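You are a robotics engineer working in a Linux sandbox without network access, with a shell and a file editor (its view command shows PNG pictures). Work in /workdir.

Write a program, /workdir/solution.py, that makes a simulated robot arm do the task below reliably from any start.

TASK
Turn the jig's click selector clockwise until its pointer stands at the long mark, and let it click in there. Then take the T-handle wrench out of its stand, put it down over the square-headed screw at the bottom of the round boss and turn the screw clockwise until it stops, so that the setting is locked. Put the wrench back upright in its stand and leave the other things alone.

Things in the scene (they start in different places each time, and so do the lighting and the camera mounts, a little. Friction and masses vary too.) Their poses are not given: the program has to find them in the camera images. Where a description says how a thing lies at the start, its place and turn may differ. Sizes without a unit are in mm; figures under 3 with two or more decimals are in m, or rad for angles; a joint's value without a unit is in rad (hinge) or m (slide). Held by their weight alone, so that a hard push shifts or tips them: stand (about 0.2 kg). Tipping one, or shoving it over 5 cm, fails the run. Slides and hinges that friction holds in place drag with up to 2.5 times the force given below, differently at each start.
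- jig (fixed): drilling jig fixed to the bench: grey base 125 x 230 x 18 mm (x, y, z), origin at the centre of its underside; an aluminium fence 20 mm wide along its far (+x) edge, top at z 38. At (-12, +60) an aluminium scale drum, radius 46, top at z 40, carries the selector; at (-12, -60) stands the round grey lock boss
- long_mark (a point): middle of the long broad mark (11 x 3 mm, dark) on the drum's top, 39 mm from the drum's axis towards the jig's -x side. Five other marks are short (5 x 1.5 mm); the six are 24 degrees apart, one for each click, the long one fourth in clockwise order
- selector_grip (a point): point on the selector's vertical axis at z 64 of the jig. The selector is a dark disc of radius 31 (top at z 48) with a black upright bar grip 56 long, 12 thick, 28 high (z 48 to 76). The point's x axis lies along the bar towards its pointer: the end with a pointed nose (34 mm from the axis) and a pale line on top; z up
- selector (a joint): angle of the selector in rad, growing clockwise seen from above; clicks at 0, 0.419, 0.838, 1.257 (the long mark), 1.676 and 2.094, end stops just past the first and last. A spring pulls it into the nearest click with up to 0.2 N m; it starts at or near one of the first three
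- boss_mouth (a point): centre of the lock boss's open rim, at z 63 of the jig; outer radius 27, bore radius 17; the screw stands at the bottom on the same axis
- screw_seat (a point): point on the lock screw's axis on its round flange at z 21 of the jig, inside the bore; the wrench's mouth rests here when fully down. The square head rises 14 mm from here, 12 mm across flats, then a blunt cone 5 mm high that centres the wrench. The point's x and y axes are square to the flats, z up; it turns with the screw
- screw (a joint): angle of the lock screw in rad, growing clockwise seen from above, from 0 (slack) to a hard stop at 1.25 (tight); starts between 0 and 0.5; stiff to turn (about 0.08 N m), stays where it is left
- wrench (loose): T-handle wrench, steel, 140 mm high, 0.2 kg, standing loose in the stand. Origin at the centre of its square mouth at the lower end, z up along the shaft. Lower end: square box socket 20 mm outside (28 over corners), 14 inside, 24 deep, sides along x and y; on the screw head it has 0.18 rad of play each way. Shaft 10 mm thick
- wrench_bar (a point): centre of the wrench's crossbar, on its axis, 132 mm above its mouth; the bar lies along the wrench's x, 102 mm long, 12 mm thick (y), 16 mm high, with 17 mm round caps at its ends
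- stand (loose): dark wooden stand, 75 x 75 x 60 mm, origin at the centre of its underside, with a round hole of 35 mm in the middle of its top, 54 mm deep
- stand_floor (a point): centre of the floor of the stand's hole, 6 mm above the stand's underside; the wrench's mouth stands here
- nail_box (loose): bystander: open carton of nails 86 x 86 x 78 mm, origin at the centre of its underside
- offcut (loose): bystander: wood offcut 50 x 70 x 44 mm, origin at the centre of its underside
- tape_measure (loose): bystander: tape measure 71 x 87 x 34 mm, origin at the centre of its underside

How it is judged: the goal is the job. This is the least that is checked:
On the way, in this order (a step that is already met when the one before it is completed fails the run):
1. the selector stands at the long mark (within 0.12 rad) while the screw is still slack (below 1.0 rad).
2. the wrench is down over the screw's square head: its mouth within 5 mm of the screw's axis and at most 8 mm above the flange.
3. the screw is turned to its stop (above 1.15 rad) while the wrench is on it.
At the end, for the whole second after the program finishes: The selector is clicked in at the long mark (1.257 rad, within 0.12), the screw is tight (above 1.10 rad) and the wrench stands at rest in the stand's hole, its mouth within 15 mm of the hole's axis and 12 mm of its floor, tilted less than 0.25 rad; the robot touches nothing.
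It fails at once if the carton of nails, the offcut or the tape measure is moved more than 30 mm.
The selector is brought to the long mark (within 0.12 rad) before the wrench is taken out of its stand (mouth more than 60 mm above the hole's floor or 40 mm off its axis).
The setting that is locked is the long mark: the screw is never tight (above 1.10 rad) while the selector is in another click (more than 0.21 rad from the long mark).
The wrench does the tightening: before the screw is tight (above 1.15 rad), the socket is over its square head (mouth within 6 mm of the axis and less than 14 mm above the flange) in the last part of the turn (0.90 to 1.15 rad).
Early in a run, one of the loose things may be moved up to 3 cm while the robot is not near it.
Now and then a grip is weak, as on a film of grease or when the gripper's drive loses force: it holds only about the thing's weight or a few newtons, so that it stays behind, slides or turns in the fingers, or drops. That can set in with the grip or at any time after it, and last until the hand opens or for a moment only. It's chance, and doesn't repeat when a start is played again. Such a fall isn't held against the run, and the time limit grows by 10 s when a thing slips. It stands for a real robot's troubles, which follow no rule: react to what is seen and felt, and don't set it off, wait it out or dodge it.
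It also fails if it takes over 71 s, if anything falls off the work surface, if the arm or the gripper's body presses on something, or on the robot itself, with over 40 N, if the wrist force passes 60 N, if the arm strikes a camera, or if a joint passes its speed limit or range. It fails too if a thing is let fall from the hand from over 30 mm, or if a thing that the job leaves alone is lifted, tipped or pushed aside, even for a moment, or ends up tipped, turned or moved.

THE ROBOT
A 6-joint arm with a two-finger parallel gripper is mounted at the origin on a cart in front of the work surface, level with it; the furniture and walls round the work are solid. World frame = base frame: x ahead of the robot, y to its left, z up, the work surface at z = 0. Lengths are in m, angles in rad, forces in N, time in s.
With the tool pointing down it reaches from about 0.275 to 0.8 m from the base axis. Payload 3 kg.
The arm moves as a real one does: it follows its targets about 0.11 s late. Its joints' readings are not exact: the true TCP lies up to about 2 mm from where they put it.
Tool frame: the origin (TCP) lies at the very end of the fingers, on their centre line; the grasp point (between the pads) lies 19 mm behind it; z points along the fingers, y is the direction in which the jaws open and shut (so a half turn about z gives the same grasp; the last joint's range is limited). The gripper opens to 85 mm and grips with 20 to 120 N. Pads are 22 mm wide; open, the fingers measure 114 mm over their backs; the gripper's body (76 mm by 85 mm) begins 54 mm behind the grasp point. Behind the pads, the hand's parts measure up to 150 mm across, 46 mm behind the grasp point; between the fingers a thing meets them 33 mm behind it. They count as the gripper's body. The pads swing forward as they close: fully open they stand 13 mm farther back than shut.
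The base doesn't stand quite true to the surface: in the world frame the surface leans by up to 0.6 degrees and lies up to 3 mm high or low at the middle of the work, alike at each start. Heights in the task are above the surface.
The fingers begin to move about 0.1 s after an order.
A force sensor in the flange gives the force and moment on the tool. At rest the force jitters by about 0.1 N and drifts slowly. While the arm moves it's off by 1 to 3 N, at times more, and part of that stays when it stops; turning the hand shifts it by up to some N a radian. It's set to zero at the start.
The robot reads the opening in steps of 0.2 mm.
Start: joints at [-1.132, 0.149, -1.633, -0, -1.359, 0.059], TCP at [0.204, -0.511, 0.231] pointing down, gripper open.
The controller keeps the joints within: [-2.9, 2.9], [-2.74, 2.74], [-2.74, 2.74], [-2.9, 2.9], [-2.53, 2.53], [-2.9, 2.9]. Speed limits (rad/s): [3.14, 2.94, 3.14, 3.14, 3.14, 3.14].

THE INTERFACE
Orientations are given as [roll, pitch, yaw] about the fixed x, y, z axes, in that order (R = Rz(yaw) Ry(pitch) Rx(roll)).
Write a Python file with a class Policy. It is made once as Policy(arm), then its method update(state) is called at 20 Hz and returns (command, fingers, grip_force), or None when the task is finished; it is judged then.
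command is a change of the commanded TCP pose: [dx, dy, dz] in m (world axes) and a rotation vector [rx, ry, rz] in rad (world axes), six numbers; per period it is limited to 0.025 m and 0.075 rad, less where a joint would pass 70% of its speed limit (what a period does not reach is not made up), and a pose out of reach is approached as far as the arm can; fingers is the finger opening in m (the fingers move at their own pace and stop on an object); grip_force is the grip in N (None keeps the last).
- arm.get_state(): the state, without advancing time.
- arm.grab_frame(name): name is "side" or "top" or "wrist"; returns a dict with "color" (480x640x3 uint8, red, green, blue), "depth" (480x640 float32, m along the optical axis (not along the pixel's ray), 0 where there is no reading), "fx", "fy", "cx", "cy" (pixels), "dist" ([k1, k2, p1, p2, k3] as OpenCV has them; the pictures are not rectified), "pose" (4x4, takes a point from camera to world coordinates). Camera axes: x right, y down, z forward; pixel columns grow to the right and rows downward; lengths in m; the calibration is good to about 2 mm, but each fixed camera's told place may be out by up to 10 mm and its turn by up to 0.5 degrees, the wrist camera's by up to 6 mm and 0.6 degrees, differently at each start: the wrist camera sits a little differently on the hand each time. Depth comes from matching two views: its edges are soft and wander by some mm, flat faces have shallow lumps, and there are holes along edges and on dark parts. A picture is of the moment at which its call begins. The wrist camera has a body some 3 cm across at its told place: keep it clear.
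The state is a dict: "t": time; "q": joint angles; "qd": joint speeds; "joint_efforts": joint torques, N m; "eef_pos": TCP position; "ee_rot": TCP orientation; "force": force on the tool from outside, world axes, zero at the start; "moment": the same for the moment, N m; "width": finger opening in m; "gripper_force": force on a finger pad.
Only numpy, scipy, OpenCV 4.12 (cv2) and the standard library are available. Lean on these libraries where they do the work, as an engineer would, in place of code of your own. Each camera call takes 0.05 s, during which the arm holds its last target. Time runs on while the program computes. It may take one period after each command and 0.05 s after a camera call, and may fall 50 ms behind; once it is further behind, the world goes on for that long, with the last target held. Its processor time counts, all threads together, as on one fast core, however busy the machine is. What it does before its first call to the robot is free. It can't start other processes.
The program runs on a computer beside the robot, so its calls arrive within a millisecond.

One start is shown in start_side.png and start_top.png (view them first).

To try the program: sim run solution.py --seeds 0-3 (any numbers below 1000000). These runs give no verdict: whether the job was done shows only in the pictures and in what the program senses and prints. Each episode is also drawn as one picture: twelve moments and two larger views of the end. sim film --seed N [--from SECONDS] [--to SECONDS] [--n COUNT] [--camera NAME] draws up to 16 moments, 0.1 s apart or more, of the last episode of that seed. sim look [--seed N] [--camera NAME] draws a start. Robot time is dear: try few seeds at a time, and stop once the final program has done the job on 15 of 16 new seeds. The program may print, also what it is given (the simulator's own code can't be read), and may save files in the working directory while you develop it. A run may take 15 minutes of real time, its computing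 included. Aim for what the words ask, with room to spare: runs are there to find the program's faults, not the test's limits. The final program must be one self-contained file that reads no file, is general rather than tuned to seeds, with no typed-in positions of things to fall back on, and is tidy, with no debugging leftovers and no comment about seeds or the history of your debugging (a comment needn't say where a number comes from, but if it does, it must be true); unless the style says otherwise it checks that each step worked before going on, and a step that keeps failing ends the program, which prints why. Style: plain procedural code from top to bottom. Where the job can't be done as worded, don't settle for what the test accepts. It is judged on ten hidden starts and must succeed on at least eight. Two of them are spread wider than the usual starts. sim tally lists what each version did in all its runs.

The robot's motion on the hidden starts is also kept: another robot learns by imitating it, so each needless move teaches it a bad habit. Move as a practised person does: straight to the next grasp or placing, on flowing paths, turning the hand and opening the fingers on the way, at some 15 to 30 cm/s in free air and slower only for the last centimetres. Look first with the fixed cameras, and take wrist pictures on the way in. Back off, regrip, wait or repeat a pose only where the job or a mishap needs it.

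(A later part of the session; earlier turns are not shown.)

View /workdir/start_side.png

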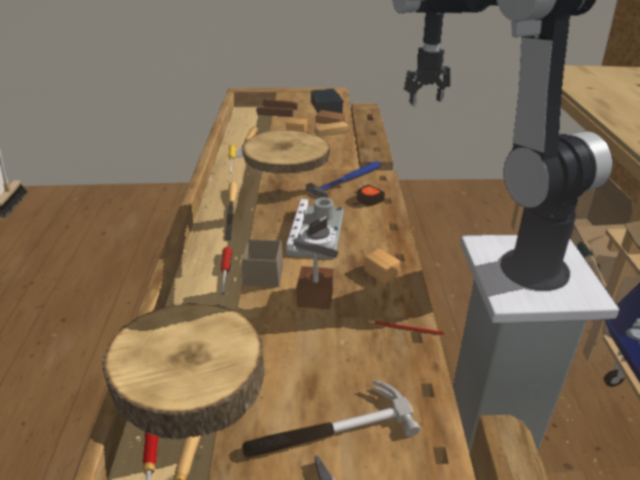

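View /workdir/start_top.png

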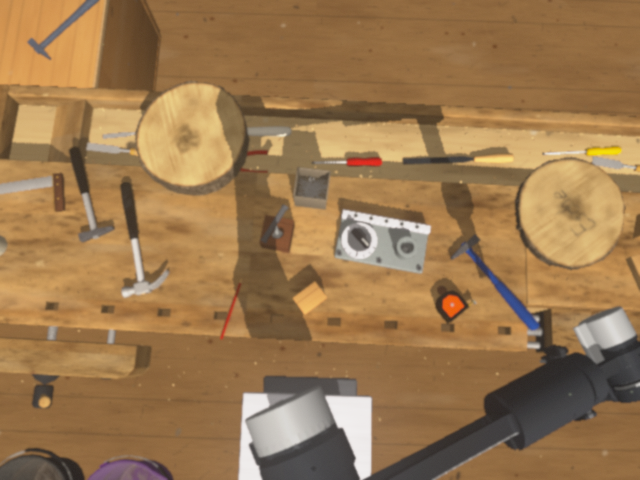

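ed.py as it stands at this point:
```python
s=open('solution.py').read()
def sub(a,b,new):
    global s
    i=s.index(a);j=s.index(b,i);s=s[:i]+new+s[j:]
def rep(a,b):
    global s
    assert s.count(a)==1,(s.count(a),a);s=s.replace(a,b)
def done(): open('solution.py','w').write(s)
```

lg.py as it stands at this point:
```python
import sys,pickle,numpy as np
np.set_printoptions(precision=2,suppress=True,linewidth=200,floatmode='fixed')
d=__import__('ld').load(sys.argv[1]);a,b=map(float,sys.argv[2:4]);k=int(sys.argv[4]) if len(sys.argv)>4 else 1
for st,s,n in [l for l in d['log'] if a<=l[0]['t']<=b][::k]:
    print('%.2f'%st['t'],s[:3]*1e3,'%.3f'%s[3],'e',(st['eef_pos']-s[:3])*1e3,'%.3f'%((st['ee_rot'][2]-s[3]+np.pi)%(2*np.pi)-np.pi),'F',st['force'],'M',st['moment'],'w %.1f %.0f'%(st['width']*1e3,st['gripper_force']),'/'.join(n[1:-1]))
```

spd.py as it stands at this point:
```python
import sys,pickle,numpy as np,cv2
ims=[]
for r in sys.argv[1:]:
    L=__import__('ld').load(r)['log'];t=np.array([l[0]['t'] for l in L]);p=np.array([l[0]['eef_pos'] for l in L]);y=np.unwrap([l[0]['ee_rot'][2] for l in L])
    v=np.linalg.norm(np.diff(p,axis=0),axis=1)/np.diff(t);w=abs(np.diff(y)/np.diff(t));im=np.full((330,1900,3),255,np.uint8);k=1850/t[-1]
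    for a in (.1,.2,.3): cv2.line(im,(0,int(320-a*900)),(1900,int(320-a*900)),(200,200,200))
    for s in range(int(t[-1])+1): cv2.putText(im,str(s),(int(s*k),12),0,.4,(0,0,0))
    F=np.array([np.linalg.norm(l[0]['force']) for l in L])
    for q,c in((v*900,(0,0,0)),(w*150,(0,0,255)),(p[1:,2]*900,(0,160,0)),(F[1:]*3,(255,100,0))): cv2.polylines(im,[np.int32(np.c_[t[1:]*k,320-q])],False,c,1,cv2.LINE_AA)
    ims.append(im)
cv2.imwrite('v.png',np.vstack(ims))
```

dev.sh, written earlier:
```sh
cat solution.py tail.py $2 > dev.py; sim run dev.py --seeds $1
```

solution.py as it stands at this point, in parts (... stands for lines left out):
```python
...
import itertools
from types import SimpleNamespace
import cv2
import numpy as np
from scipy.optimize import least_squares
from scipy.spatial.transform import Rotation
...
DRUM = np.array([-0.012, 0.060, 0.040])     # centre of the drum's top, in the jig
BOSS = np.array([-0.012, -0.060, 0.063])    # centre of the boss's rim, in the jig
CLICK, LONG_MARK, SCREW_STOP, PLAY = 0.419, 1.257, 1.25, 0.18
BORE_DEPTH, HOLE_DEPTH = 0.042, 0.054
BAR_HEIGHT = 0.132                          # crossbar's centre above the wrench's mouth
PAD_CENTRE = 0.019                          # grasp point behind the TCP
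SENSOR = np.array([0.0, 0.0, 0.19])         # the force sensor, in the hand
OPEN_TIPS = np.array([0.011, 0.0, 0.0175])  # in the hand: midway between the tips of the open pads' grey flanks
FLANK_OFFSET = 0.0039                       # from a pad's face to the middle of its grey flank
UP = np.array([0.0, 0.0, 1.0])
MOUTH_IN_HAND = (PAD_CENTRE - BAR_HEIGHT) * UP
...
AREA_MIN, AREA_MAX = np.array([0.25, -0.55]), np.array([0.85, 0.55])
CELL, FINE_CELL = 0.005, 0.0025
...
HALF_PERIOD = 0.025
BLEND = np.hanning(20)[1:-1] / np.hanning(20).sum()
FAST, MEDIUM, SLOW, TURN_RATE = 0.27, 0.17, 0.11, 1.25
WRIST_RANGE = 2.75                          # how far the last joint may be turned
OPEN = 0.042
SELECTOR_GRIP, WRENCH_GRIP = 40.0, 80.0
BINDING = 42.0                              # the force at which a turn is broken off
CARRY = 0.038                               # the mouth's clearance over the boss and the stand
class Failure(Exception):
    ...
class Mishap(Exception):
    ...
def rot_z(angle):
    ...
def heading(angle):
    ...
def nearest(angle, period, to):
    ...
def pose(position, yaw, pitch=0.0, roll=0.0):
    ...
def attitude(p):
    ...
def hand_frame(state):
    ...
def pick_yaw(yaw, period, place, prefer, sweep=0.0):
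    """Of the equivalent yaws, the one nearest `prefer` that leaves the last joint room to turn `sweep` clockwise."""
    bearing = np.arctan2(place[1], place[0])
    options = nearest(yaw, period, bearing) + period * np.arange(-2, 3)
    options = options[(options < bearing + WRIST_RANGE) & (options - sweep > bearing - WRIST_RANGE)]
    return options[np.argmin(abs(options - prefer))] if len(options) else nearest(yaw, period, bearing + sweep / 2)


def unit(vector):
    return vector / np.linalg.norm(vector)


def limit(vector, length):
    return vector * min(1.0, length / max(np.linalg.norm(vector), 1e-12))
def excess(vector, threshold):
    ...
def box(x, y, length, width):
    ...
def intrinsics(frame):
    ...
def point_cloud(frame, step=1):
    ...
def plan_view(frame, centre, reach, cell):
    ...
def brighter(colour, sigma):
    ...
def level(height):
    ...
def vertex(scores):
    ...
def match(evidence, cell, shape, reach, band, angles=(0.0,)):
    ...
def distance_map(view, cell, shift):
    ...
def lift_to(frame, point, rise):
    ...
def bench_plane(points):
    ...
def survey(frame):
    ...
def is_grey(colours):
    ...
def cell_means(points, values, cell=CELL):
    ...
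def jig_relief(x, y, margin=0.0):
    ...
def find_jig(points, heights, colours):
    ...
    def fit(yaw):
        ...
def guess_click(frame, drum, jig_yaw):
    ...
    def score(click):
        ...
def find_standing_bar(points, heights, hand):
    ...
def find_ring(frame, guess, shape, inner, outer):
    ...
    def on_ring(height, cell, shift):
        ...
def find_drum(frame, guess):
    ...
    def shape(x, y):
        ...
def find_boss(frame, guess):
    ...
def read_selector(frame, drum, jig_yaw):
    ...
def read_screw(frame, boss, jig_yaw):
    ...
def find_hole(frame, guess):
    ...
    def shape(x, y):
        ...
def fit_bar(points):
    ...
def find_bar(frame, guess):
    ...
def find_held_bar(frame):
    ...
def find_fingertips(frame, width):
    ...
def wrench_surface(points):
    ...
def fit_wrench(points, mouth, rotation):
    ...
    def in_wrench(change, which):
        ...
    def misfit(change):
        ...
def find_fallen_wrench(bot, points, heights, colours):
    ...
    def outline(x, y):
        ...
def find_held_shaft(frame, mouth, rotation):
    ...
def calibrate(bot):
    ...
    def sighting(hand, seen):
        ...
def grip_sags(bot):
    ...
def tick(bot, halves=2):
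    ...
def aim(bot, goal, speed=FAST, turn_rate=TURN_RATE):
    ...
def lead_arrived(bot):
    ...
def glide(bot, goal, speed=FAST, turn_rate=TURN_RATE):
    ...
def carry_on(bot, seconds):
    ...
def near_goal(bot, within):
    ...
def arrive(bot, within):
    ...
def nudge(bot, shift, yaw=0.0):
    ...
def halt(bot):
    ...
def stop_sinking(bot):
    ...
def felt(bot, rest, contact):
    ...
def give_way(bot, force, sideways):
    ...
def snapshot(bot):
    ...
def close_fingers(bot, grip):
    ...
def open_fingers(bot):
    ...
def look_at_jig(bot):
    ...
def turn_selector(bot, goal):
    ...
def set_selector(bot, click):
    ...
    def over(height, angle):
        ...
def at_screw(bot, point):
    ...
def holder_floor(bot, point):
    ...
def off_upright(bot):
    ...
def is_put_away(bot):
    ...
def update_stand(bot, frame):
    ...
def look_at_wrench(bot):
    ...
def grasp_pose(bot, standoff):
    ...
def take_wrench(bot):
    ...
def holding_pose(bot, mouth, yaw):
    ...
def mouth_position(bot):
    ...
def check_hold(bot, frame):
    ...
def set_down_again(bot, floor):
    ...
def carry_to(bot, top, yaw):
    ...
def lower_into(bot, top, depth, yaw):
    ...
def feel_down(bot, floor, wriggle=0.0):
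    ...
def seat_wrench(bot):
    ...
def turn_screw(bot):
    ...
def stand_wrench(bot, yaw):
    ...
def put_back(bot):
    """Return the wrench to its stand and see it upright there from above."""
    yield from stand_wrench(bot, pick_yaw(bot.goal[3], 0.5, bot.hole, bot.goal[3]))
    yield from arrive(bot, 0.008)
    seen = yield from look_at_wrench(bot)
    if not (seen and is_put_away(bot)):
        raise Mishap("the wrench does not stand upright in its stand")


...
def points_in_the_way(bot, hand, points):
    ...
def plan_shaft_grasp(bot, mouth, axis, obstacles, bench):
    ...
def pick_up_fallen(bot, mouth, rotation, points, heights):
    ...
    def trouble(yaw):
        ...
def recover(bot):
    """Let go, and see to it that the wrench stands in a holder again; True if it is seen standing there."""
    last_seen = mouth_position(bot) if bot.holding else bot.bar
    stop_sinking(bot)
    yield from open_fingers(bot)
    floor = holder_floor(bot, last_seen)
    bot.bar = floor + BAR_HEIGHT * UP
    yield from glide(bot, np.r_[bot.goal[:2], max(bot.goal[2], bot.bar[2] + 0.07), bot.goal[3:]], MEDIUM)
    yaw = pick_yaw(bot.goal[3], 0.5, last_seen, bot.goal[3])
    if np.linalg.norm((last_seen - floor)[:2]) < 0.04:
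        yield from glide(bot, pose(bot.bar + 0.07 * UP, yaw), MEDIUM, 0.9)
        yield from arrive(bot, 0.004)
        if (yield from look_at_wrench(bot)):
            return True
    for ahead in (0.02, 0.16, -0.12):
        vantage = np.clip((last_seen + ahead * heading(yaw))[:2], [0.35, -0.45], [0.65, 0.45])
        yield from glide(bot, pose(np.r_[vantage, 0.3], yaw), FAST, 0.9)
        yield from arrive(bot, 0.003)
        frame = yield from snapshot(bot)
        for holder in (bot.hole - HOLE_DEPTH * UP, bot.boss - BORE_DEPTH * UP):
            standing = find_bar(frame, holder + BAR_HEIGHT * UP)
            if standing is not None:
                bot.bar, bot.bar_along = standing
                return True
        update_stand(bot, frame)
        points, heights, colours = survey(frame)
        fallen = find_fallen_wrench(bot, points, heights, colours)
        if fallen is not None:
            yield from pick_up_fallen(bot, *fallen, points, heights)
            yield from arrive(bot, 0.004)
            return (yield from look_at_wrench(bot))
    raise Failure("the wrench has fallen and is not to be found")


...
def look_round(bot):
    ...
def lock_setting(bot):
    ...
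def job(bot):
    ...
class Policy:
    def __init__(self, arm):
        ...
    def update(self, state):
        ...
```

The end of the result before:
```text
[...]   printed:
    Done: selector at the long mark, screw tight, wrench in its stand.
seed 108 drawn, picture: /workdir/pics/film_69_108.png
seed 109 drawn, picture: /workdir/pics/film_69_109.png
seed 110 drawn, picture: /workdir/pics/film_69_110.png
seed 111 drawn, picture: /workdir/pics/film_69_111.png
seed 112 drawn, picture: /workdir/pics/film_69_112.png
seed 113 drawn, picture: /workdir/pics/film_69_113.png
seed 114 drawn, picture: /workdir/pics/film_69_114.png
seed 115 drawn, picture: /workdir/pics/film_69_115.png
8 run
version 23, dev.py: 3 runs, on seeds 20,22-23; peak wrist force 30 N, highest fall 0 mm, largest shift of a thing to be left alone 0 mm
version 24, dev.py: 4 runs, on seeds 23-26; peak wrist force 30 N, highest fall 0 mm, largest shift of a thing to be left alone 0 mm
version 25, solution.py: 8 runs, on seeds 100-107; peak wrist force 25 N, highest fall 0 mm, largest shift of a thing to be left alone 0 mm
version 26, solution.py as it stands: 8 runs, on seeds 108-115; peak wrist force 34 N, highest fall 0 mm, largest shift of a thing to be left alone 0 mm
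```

```bash
cd /workdir && sim film --seed 101 --from 9 --to 13.5 --n 16 --camera wrist; python3 - <<'EOF'
import cv2,glob,numpy as np
ims=[]
for s in range(100,116):
    f=sorted(glob.glob('pics/film_6[19]_%d.png'%s))[0]; im=cv2.imread(f)[675:]
    a=cv2.resize(np.hstack([im[:,:600],cv2.resize(im[130:330,720:1020],(675,450),interpolation=cv2.INTER_CUBIC)]),None,fx=.5,fy=.5,interpolation=cv2.INTER_AREA); cv2.putText(a,str(s),(5,40),0,.7,(0,255,0),2); ims.append(a)
ims+= [0*a]*2
cv2.imwrite('v.png',np.vstack([np.hstack(ims[i:i+3]) for i in range(0,18,3)]))
EOF
ls -t pics | head -2
```

View /workdir/v.png

```text
picture: /workdir/pics/part_5_101.png
part_5_101.png
film_69_115.png
```

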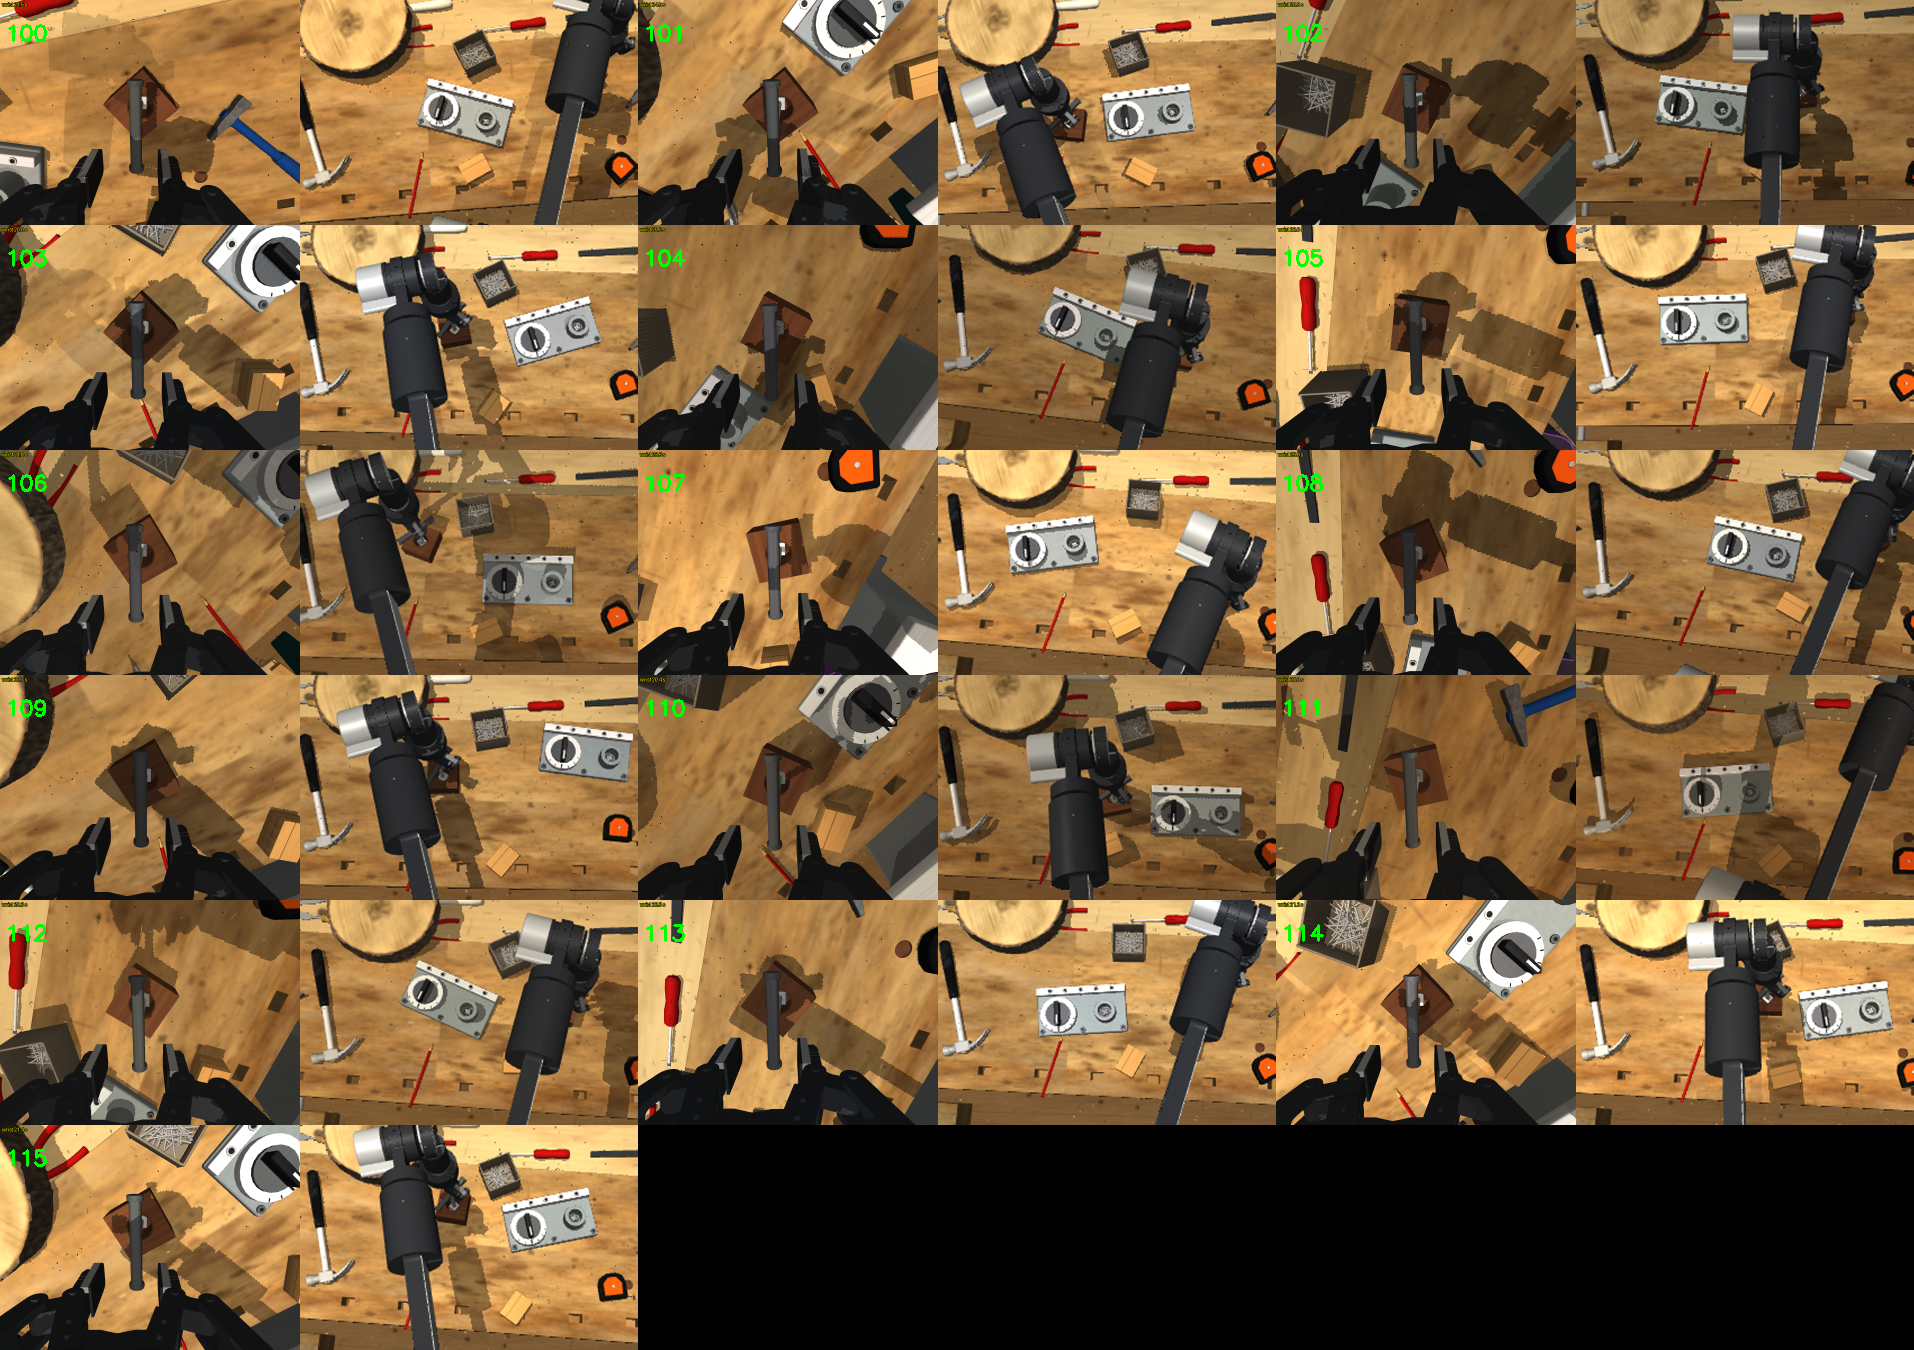

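View /workdir/pics/part_5_101.png

```bash
cd /workdir && python3 - <<'EOF'
import cv2,glob,numpy as np
cv2.imwrite('v.png',np.vstack([cv2.imread('pics/film_69_%d.png'%s)[:675] for s in (108,111)]))
EOF
```

View /workdir/v.png

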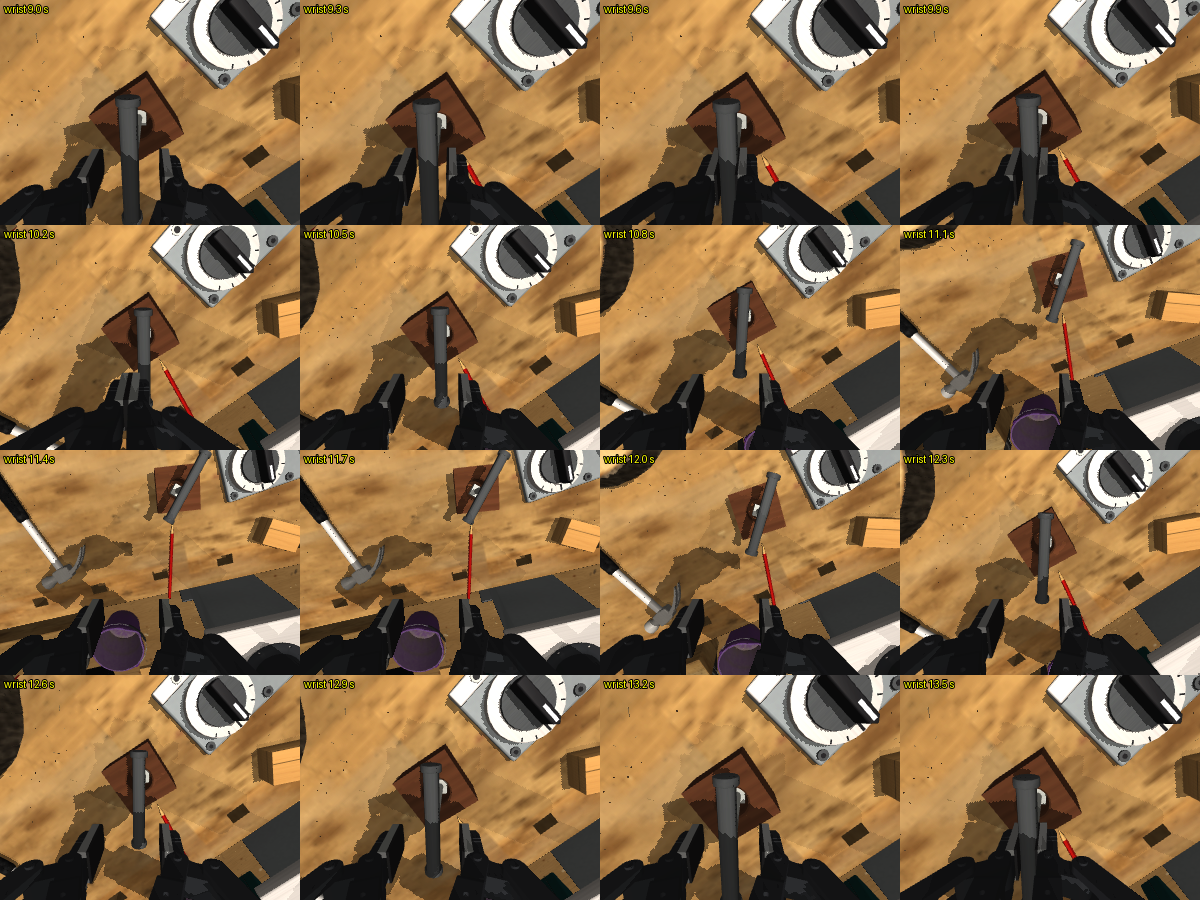

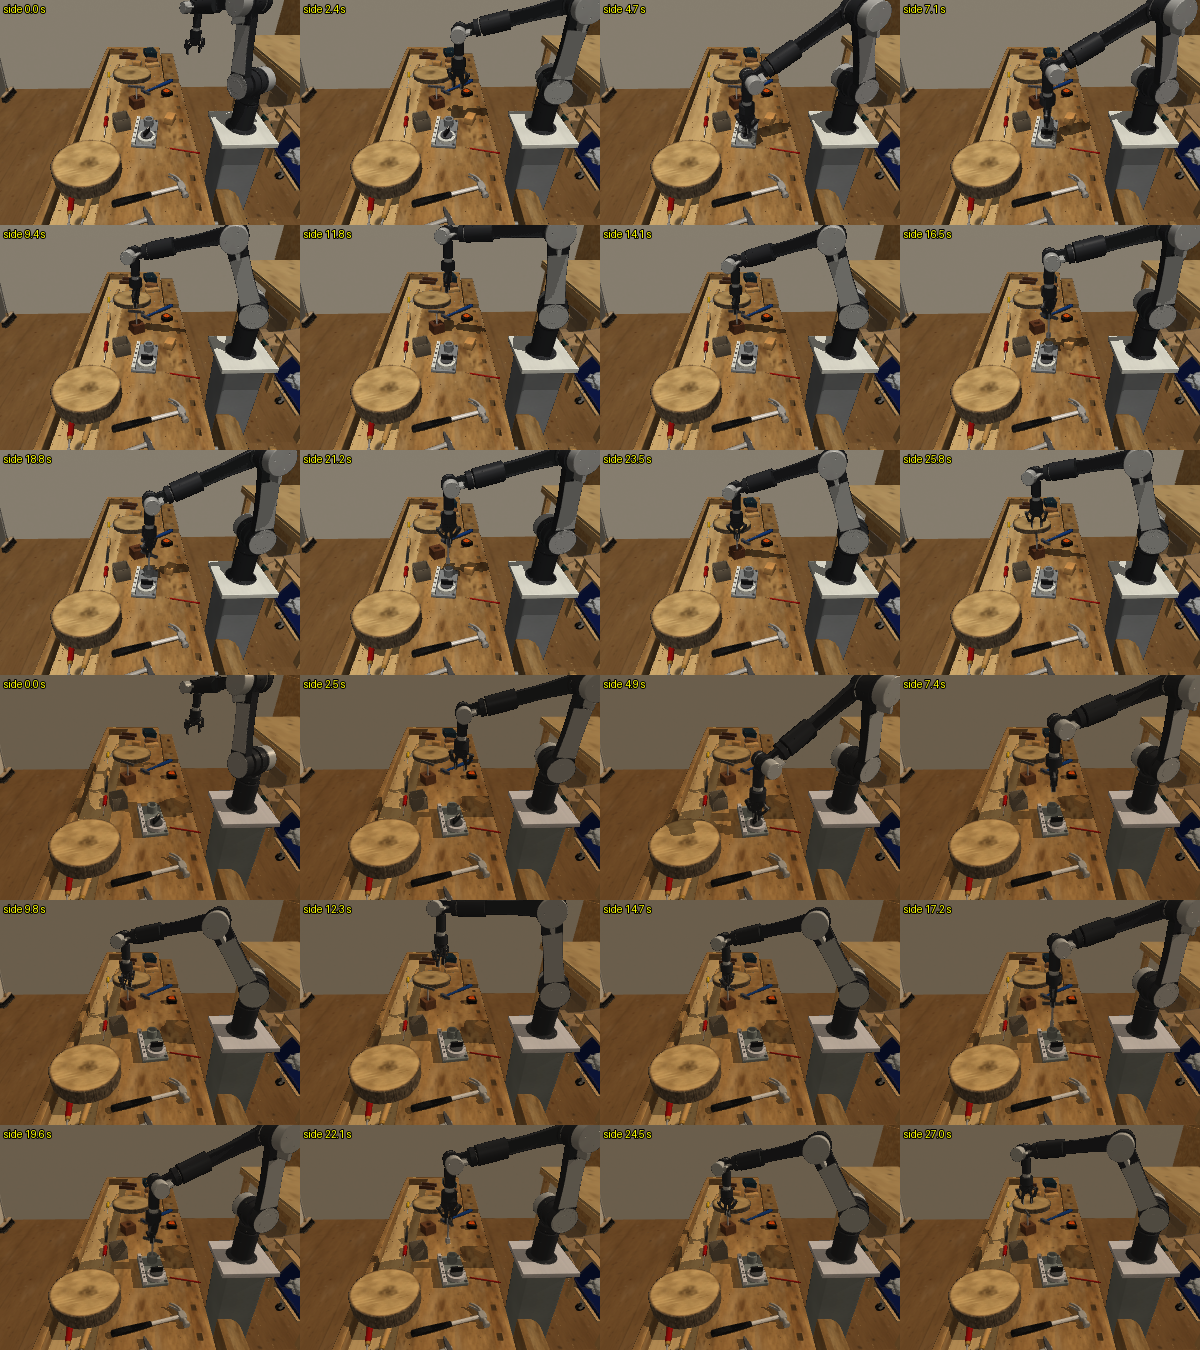

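```bash
cd /workdir && cat > e.py <<'EOF'
from ed import *
rep('''def unit(vector):''','''def keep_yaw(yaw, place, within):
    """The yaw, changed only as far as it takes to lie within an angle of the arm's bearing to a place."""
    bearing = np.arctan2(place[1], place[0])
    return np.clip(yaw, bearing - within, bearing + within)


def unit(vector):''')
rep("pick_yaw(bot.goal[3], 0.5, bot.hole, bot.goal[3])","keep_yaw(bot.goal[3], bot.hole, WRIST_RANGE - 0.3)")
rep('''    last_seen = mouth_position(bot) if bot.holding else bot.bar
''','''    last_seen = bot.state["eef_pos"] if bot.holding else bot.bar
''')
rep('''    yaw = pick_yaw(bot.goal[3], 0.5, last_seen, bot.goal[3])
    if np.linalg.norm((last_seen - floor)[:2]) < 0.04:
        yield from glide(bot, pose(bot.bar + 0.07 * UP, yaw), MEDIUM, 0.9)
''','''    if np.linalg.norm((last_seen - floor)[:2]) < 0.04:
        yield from glide(bot, pose(bot.bar + 0.07 * UP, keep_yaw(bot.goal[3], floor, WRIST_RANGE)), MEDIUM, 0.9)
''')
rep('''    for ahead in (0.02, 0.16, -0.12):
''','''    yaw = keep_yaw(bot.goal[3], last_seen, 1.25)
    for ahead in (0.02, 0.16, -0.12):
''')
done()
EOF
python3 e.py; sed -n '/^_P2=/,/^DUR/p' i3.py > i6.py; cat >> i6.py <<'EOF'
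DUR,WID=.5,.016
def TRIGGER(b,n,st): return 'carry_to' in n
EOF
sh dev.sh 101 i6.py; sh dev.sh 27 i1.py | tail -12
```

```text
seed 101: ran (24.01 s, 0.11 s of it while the program computed)
  peaks (forces smoothed over 0.04 s; joint_speed as a share of its limit): {'wrist_N': 21.33, 'joint_speed': 0.52}
  printed:
    /workdir/data/r_4136
     9.41 INJECT [0.506 0.156 0.122]
    10.06 The wrench has slipped in the fingers.
    10.16 Mishap: the wrench slipped out of the fingers.
    22.66 Done: selector at the long mark, screw tight, wrench in its stand.
seed 101 drawn, picture: /workdir/pics/film_70_101.png
1 run
seed 27: ran (42.39 s, 0.29 s of it while the program computed)
  peaks (forces smoothed over 0.04 s; joint_speed as a share of its limit): {'wrist_N': 20.31, 'joint_speed': 0.42}
  printed:
    /workdir/data/r_6925
     8.90 INJECT [0.54  0.044 0.22 ]
     9.15 Mishap: the wrench slipped out of the fingers.
    39.24 Done: selector at the long mark, screw tight, wrench in its stand.
    41.04 VERIFY screw (0.7486786246299744, np.float64(1.29))
seed 27 drawn, picture: /workdir/pics/film_71_27.png
1 run
```

```bash
cd /workdir && python3 lg.py 4136 9.3 13.2 4 | awk '{print $1,$2,$3,$4,$5,$6,$NF}'; python3 spd.py 4136 4800
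```

View /workdir/v.png

```text
9.31 [506.20 156.06 121.56] -0.727 e lock_setting/take_wrench/close_fingers
9.51 [506.37 156.11 122.86] -0.727 e lock_setting/seat_wrench/carry_to/glide
9.71 [507.87 156.48 136.89] -0.727 e lock_setting/seat_wrench/carry_to/glide
9.91 [508.14 156.38 165.08] -0.727 e lock_setting/seat_wrench/carry_to/glide
10.16 [507.60 156.07 185.82] -0.727 e lock_setting/recover/open_fingers
10.36 [507.60 156.07 186.38] -0.727 e lock_setting/recover/glide
10.56 [507.14 156.04 199.38] -0.727 e lock_setting/recover/arrive
10.76 [505.56 155.92 209.71] -0.727 e lock_setting/recover/arrive
11.01 [505.60 155.95 210.39] -0.730 e lock_setting/take_wrench/carry_on
11.26 [506.09 156.05 210.46] -0.738 e lock_setting/take_wrench/glide
11.46 [505.95 156.15 188.74] -0.744 e lock_setting/take_wrench/look_at_wrench/snapshot
11.71 [505.78 156.20 163.86] -0.742 e lock_setting/take_wrench/glide
11.91 [505.62 156.08 135.91] -0.721 e lock_setting/take_wrench/arrive
12.11 [505.54 156.02 121.88] -0.710 e lock_setting/take_wrench/arrive
12.31 [505.54 156.02 121.48] -0.710 e lock_setting/take_wrench/close_fingers
12.51 [505.54 156.02 121.52] -0.710 e lock_setting/seat_wrench/carry_to/glide
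12.71 [506.32 156.22 127.62] -0.710 e lock_setting/seat_wrench/carry_to/glide
12.91 [507.66 156.50 149.56] -0.710 e lock_setting/seat_wrench/carry_to/glide
13.11 [506.93 156.03 185.74] -0.710 e lock_setting/seat_wrench/carry_to/snapshot
```

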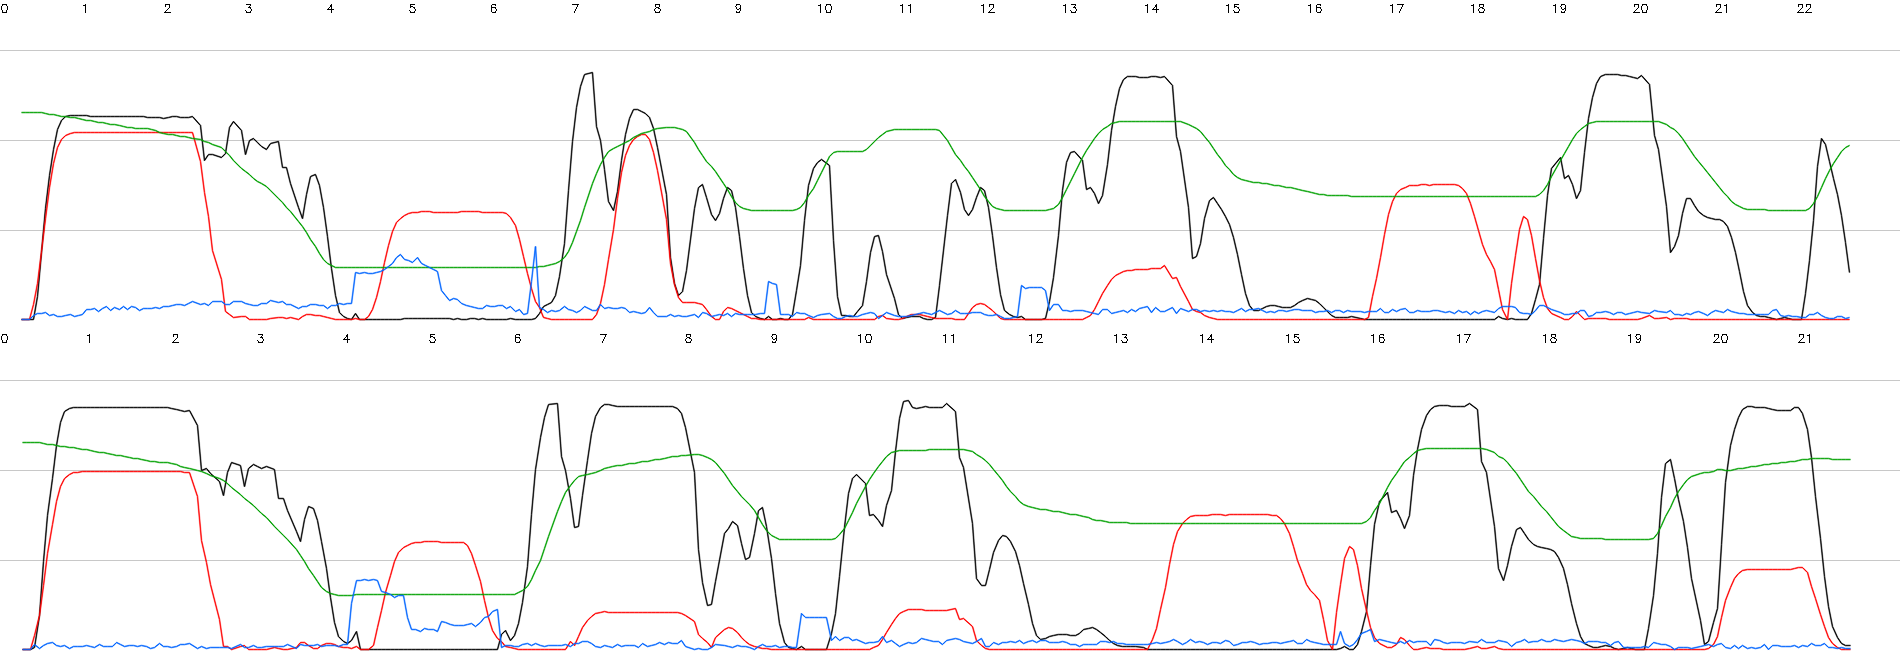

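```bash
cd /workdir && sim run solution.py --seeds 200-207 | grep -v "drawn\|printed"
```

```text
seed 200: ran (20.41 s, 0.11 s of it while the program computed)
  peaks (forces smoothed over 0.04 s; joint_speed as a share of its limit): {'wrist_N': 27.45, 'joint_speed': 0.28}
    Done: selector at the long mark, screw tight, wrench in its stand.
seed 201: ran (22.47 s, 0.12 s of it while the program computed)
  peaks (forces smoothed over 0.04 s; joint_speed as a share of its limit): {'wrist_N': 31.61, 'joint_speed': 0.3}
    Done: selector at the long mark, screw tight, wrench in its stand.
seed 202: ran (20.91 s, 0.11 s of it while the program computed)
  peaks (forces smoothed over 0.04 s; joint_speed as a share of its limit): {'wrist_N': 22.6, 'joint_speed': 0.3}
    Done: selector at the long mark, screw tight, wrench in its stand.
seed 203: ran (25.81 s, 0.11 s of it while the program computed)
  peaks (forces smoothed over 0.04 s; joint_speed as a share of its limit): {'wrist_N': 17.42, 'joint_speed': 0.29}
    Done: selector at the long mark, screw tight, wrench in its stand.
seed 204: ran (21.75 s, 0.1 s of it while the program computed)
  peaks (forces smoothed over 0.04 s; joint_speed as a share of its limit): {'wrist_N': 19.92, 'joint_speed': 0.28}
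    Done: selector at the long mark, screw tight, wrench in its stand.
seed 205: ran (19.02 s, 0.12 s of it while the program computed)
  peaks (forces smoothed over 0.04 s; joint_speed as a share of its limit): {'wrist_N': 19.73, 'joint_speed': 0.3}
    Done: selector at the long mark, screw tight, wrench in its stand.
seed 206: ran (21.87 s, 0.12 s of it while the program computed)
  peaks (forces smoothed over 0.04 s; joint_speed as a share of its limit): {'wrist_N': 24.06, 'joint_speed': 0.32}
    Done: selector at the long mark, screw tight, wrench in its stand.
seed 207: ran (20.91 s, 0.11 s of it while the program computed)
  peaks (forces smoothed over 0.04 s; joint_speed as a share of its limit): {'wrist_N': 31.26, 'joint_speed': 0.3}
    Done: selector at the long mark, screw tight, wrench in its stand.
8 run
```

```bash
cd /workdir && sim run solution.py --seeds 208-215 | grep -v "drawn\|printed"; sim tally | tail -3; sim film --seed 203 --from 6 --to 25 --n 16 --camera wrist; python3 - <<'EOF'
import cv2,glob,numpy as np
ims=[]
for s in range(200,216):
    f=sorted(glob.glob('pics/film_*_%d.png'%s))[0]; im=cv2.imread(f)[675:]
    a=cv2.resize(np.hstack([im[:,:600],cv2.resize(im[130:330,720:1020],(675,450),interpolation=cv2.INTER_CUBIC)]),None,fx=.5,fy=.5,interpolation=cv2.INTER_AREA); cv2.putText(a,str(s),(5,40),0,.7,(0,255,0),2); ims.append(a)
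ims+= [0*a]*2
cv2.imwrite('v.png',np.vstack([np.hstack(ims[i:i+3]) for i in range(0,18,3)]))
EOF
cp $(ls -t pics/part_*203.png | head -1) v2.png
```

View /workdir/v.png

View /workdir/v2.png

```text
seed 208: ran (21.42 s, 0.12 s of it while the program computed)
  peaks (forces smoothed over 0.04 s; joint_speed as a share of its limit): {'wrist_N': 23.73, 'joint_speed': 0.34}
    Done: selector at the long mark, screw tight, wrench in its stand.
seed 209: ran (20.22 s, 0.12 s of it while the program computed)
  peaks (forces smoothed over 0.04 s; joint_speed as a share of its limit): {'wrist_N': 21.3, 'joint_speed': 0.36}
    Done: selector at the long mark, screw tight, wrench in its stand.
seed 210: ran (20.01 s, 0.11 s of it while the program computed)
  peaks (forces smoothed over 0.04 s; joint_speed as a share of its limit): {'wrist_N': 25.47, 'joint_speed': 0.3}
    Done: selector at the long mark, screw tight, wrench in its stand.
seed 211: ran (20.02 s, 0.12 s of it while the program computed)
  peaks (forces smoothed over 0.04 s; joint_speed as a share of its limit): {'wrist_N': 24.24, 'joint_speed': 0.33}
    Done: selector at the long mark, screw tight, wrench in its stand.
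seed 212: ran (21.3 s, 0.1 s of it while the program computed)
  peaks (forces smoothed over 0.04 s; joint_speed as a share of its limit): {'wrist_N': 18.7, 'joint_speed': 0.3}
    Done: selector at the long mark, screw tight, wrench in its stand.
seed 213: ran (22.1 s, 0.1 s of it while the program computed)
  peaks (forces smoothed over 0.04 s; joint_speed as a share of its limit): {'wrist_N': 19.62, 'joint_speed': 0.48}
    Done: selector at the long mark, screw tight, wrench in its stand.
seed 214: ran (21.09 s, 0.09 s of it while the program computed)
  peaks (forces smoothed over 0.04 s; joint_speed as a share of its limit): {'wrist_N': 20.93, 'joint_speed': 0.28}
    Done: selector at the long mark, screw tight, wrench in its stand.
seed 215: ran (22.57 s, 0.12 s of it while the program computed)
  peaks (forces smoothed over 0.04 s; joint_speed as a share of its limit): {'wrist_N': 21.68, 'joint_speed': 0.3}
    Done: selector at the long mark, screw tight, wrench in its stand.
8 run
version 27, dev.py: 1 runs, on seeds 101; peak wrist force 21 N, highest fall 0 mm, largest shift of a thing to be left alone 0 mm
version 28, dev.py: 1 runs, on seeds 27; peak wrist force 20 N, highest fall 33 mm, largest shift of a thing to be left alone 0 mm
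version 29, solution.py as it stands: 16 runs, on seeds 200-215; peak wrist force 32 N, highest fall 0 mm, largest shift of a thing to be left alone 0 mm
picture: /workdir/pics/part_6_203.png
```

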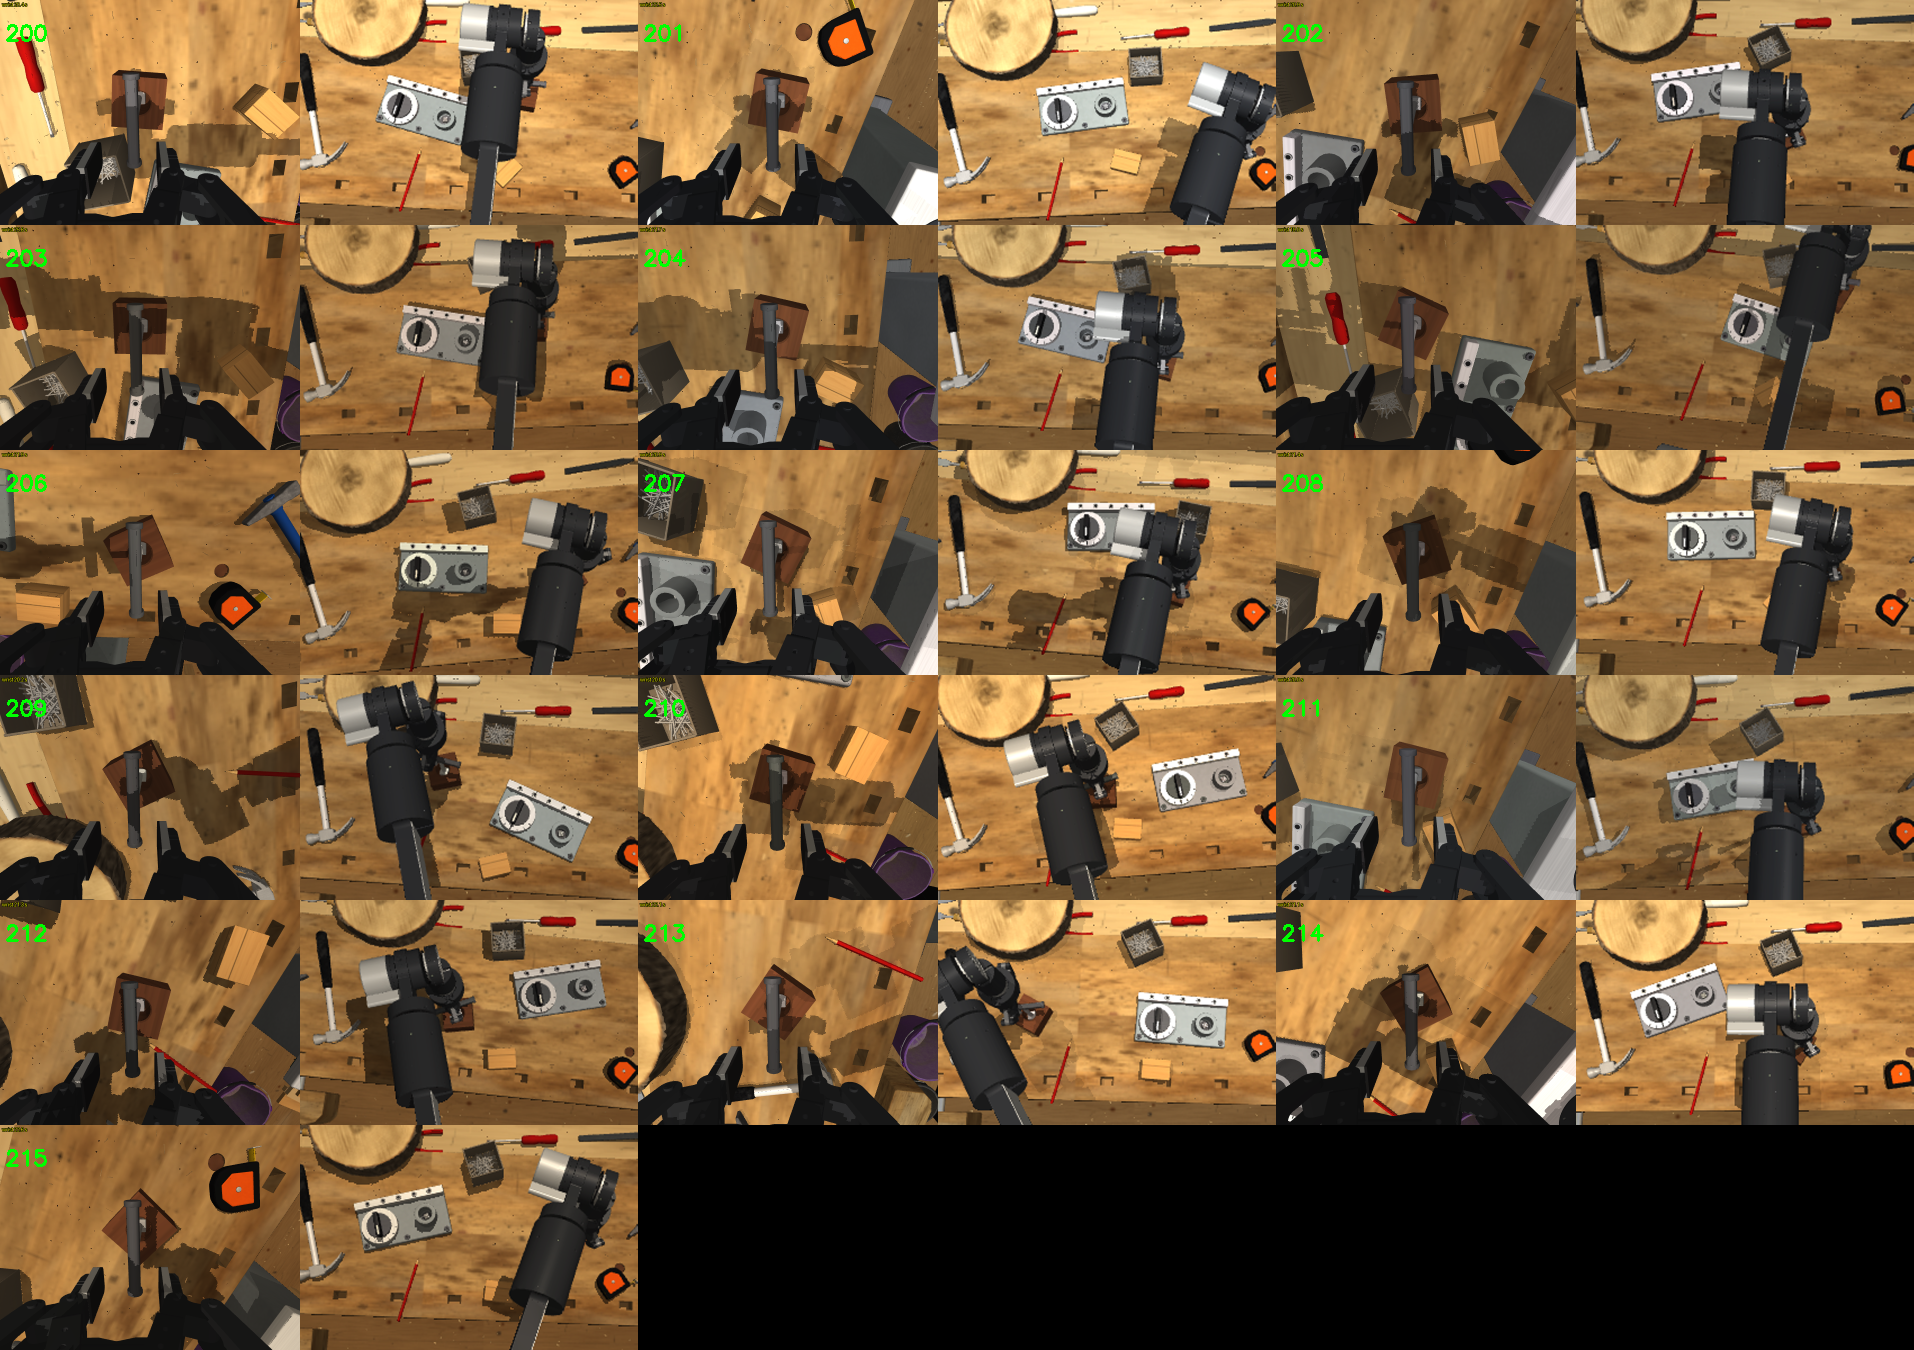

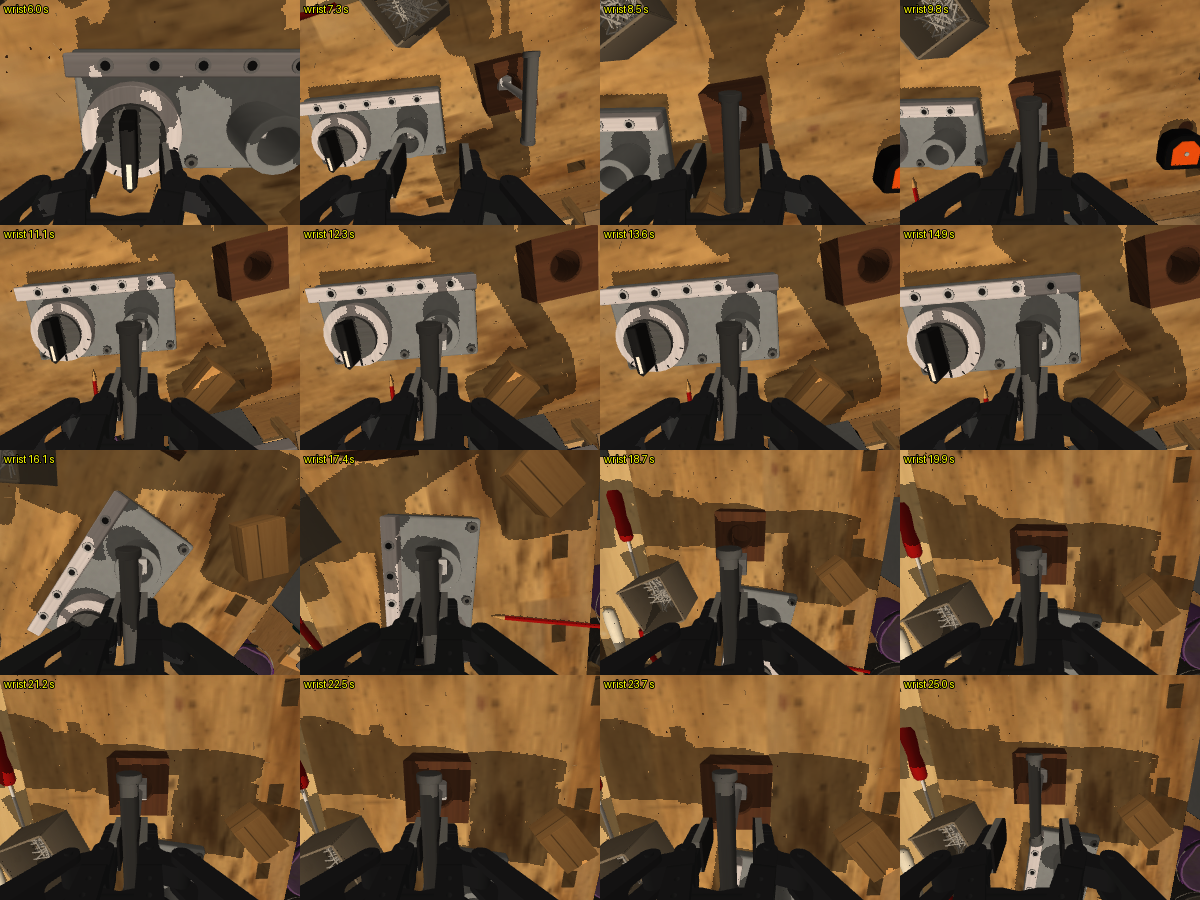

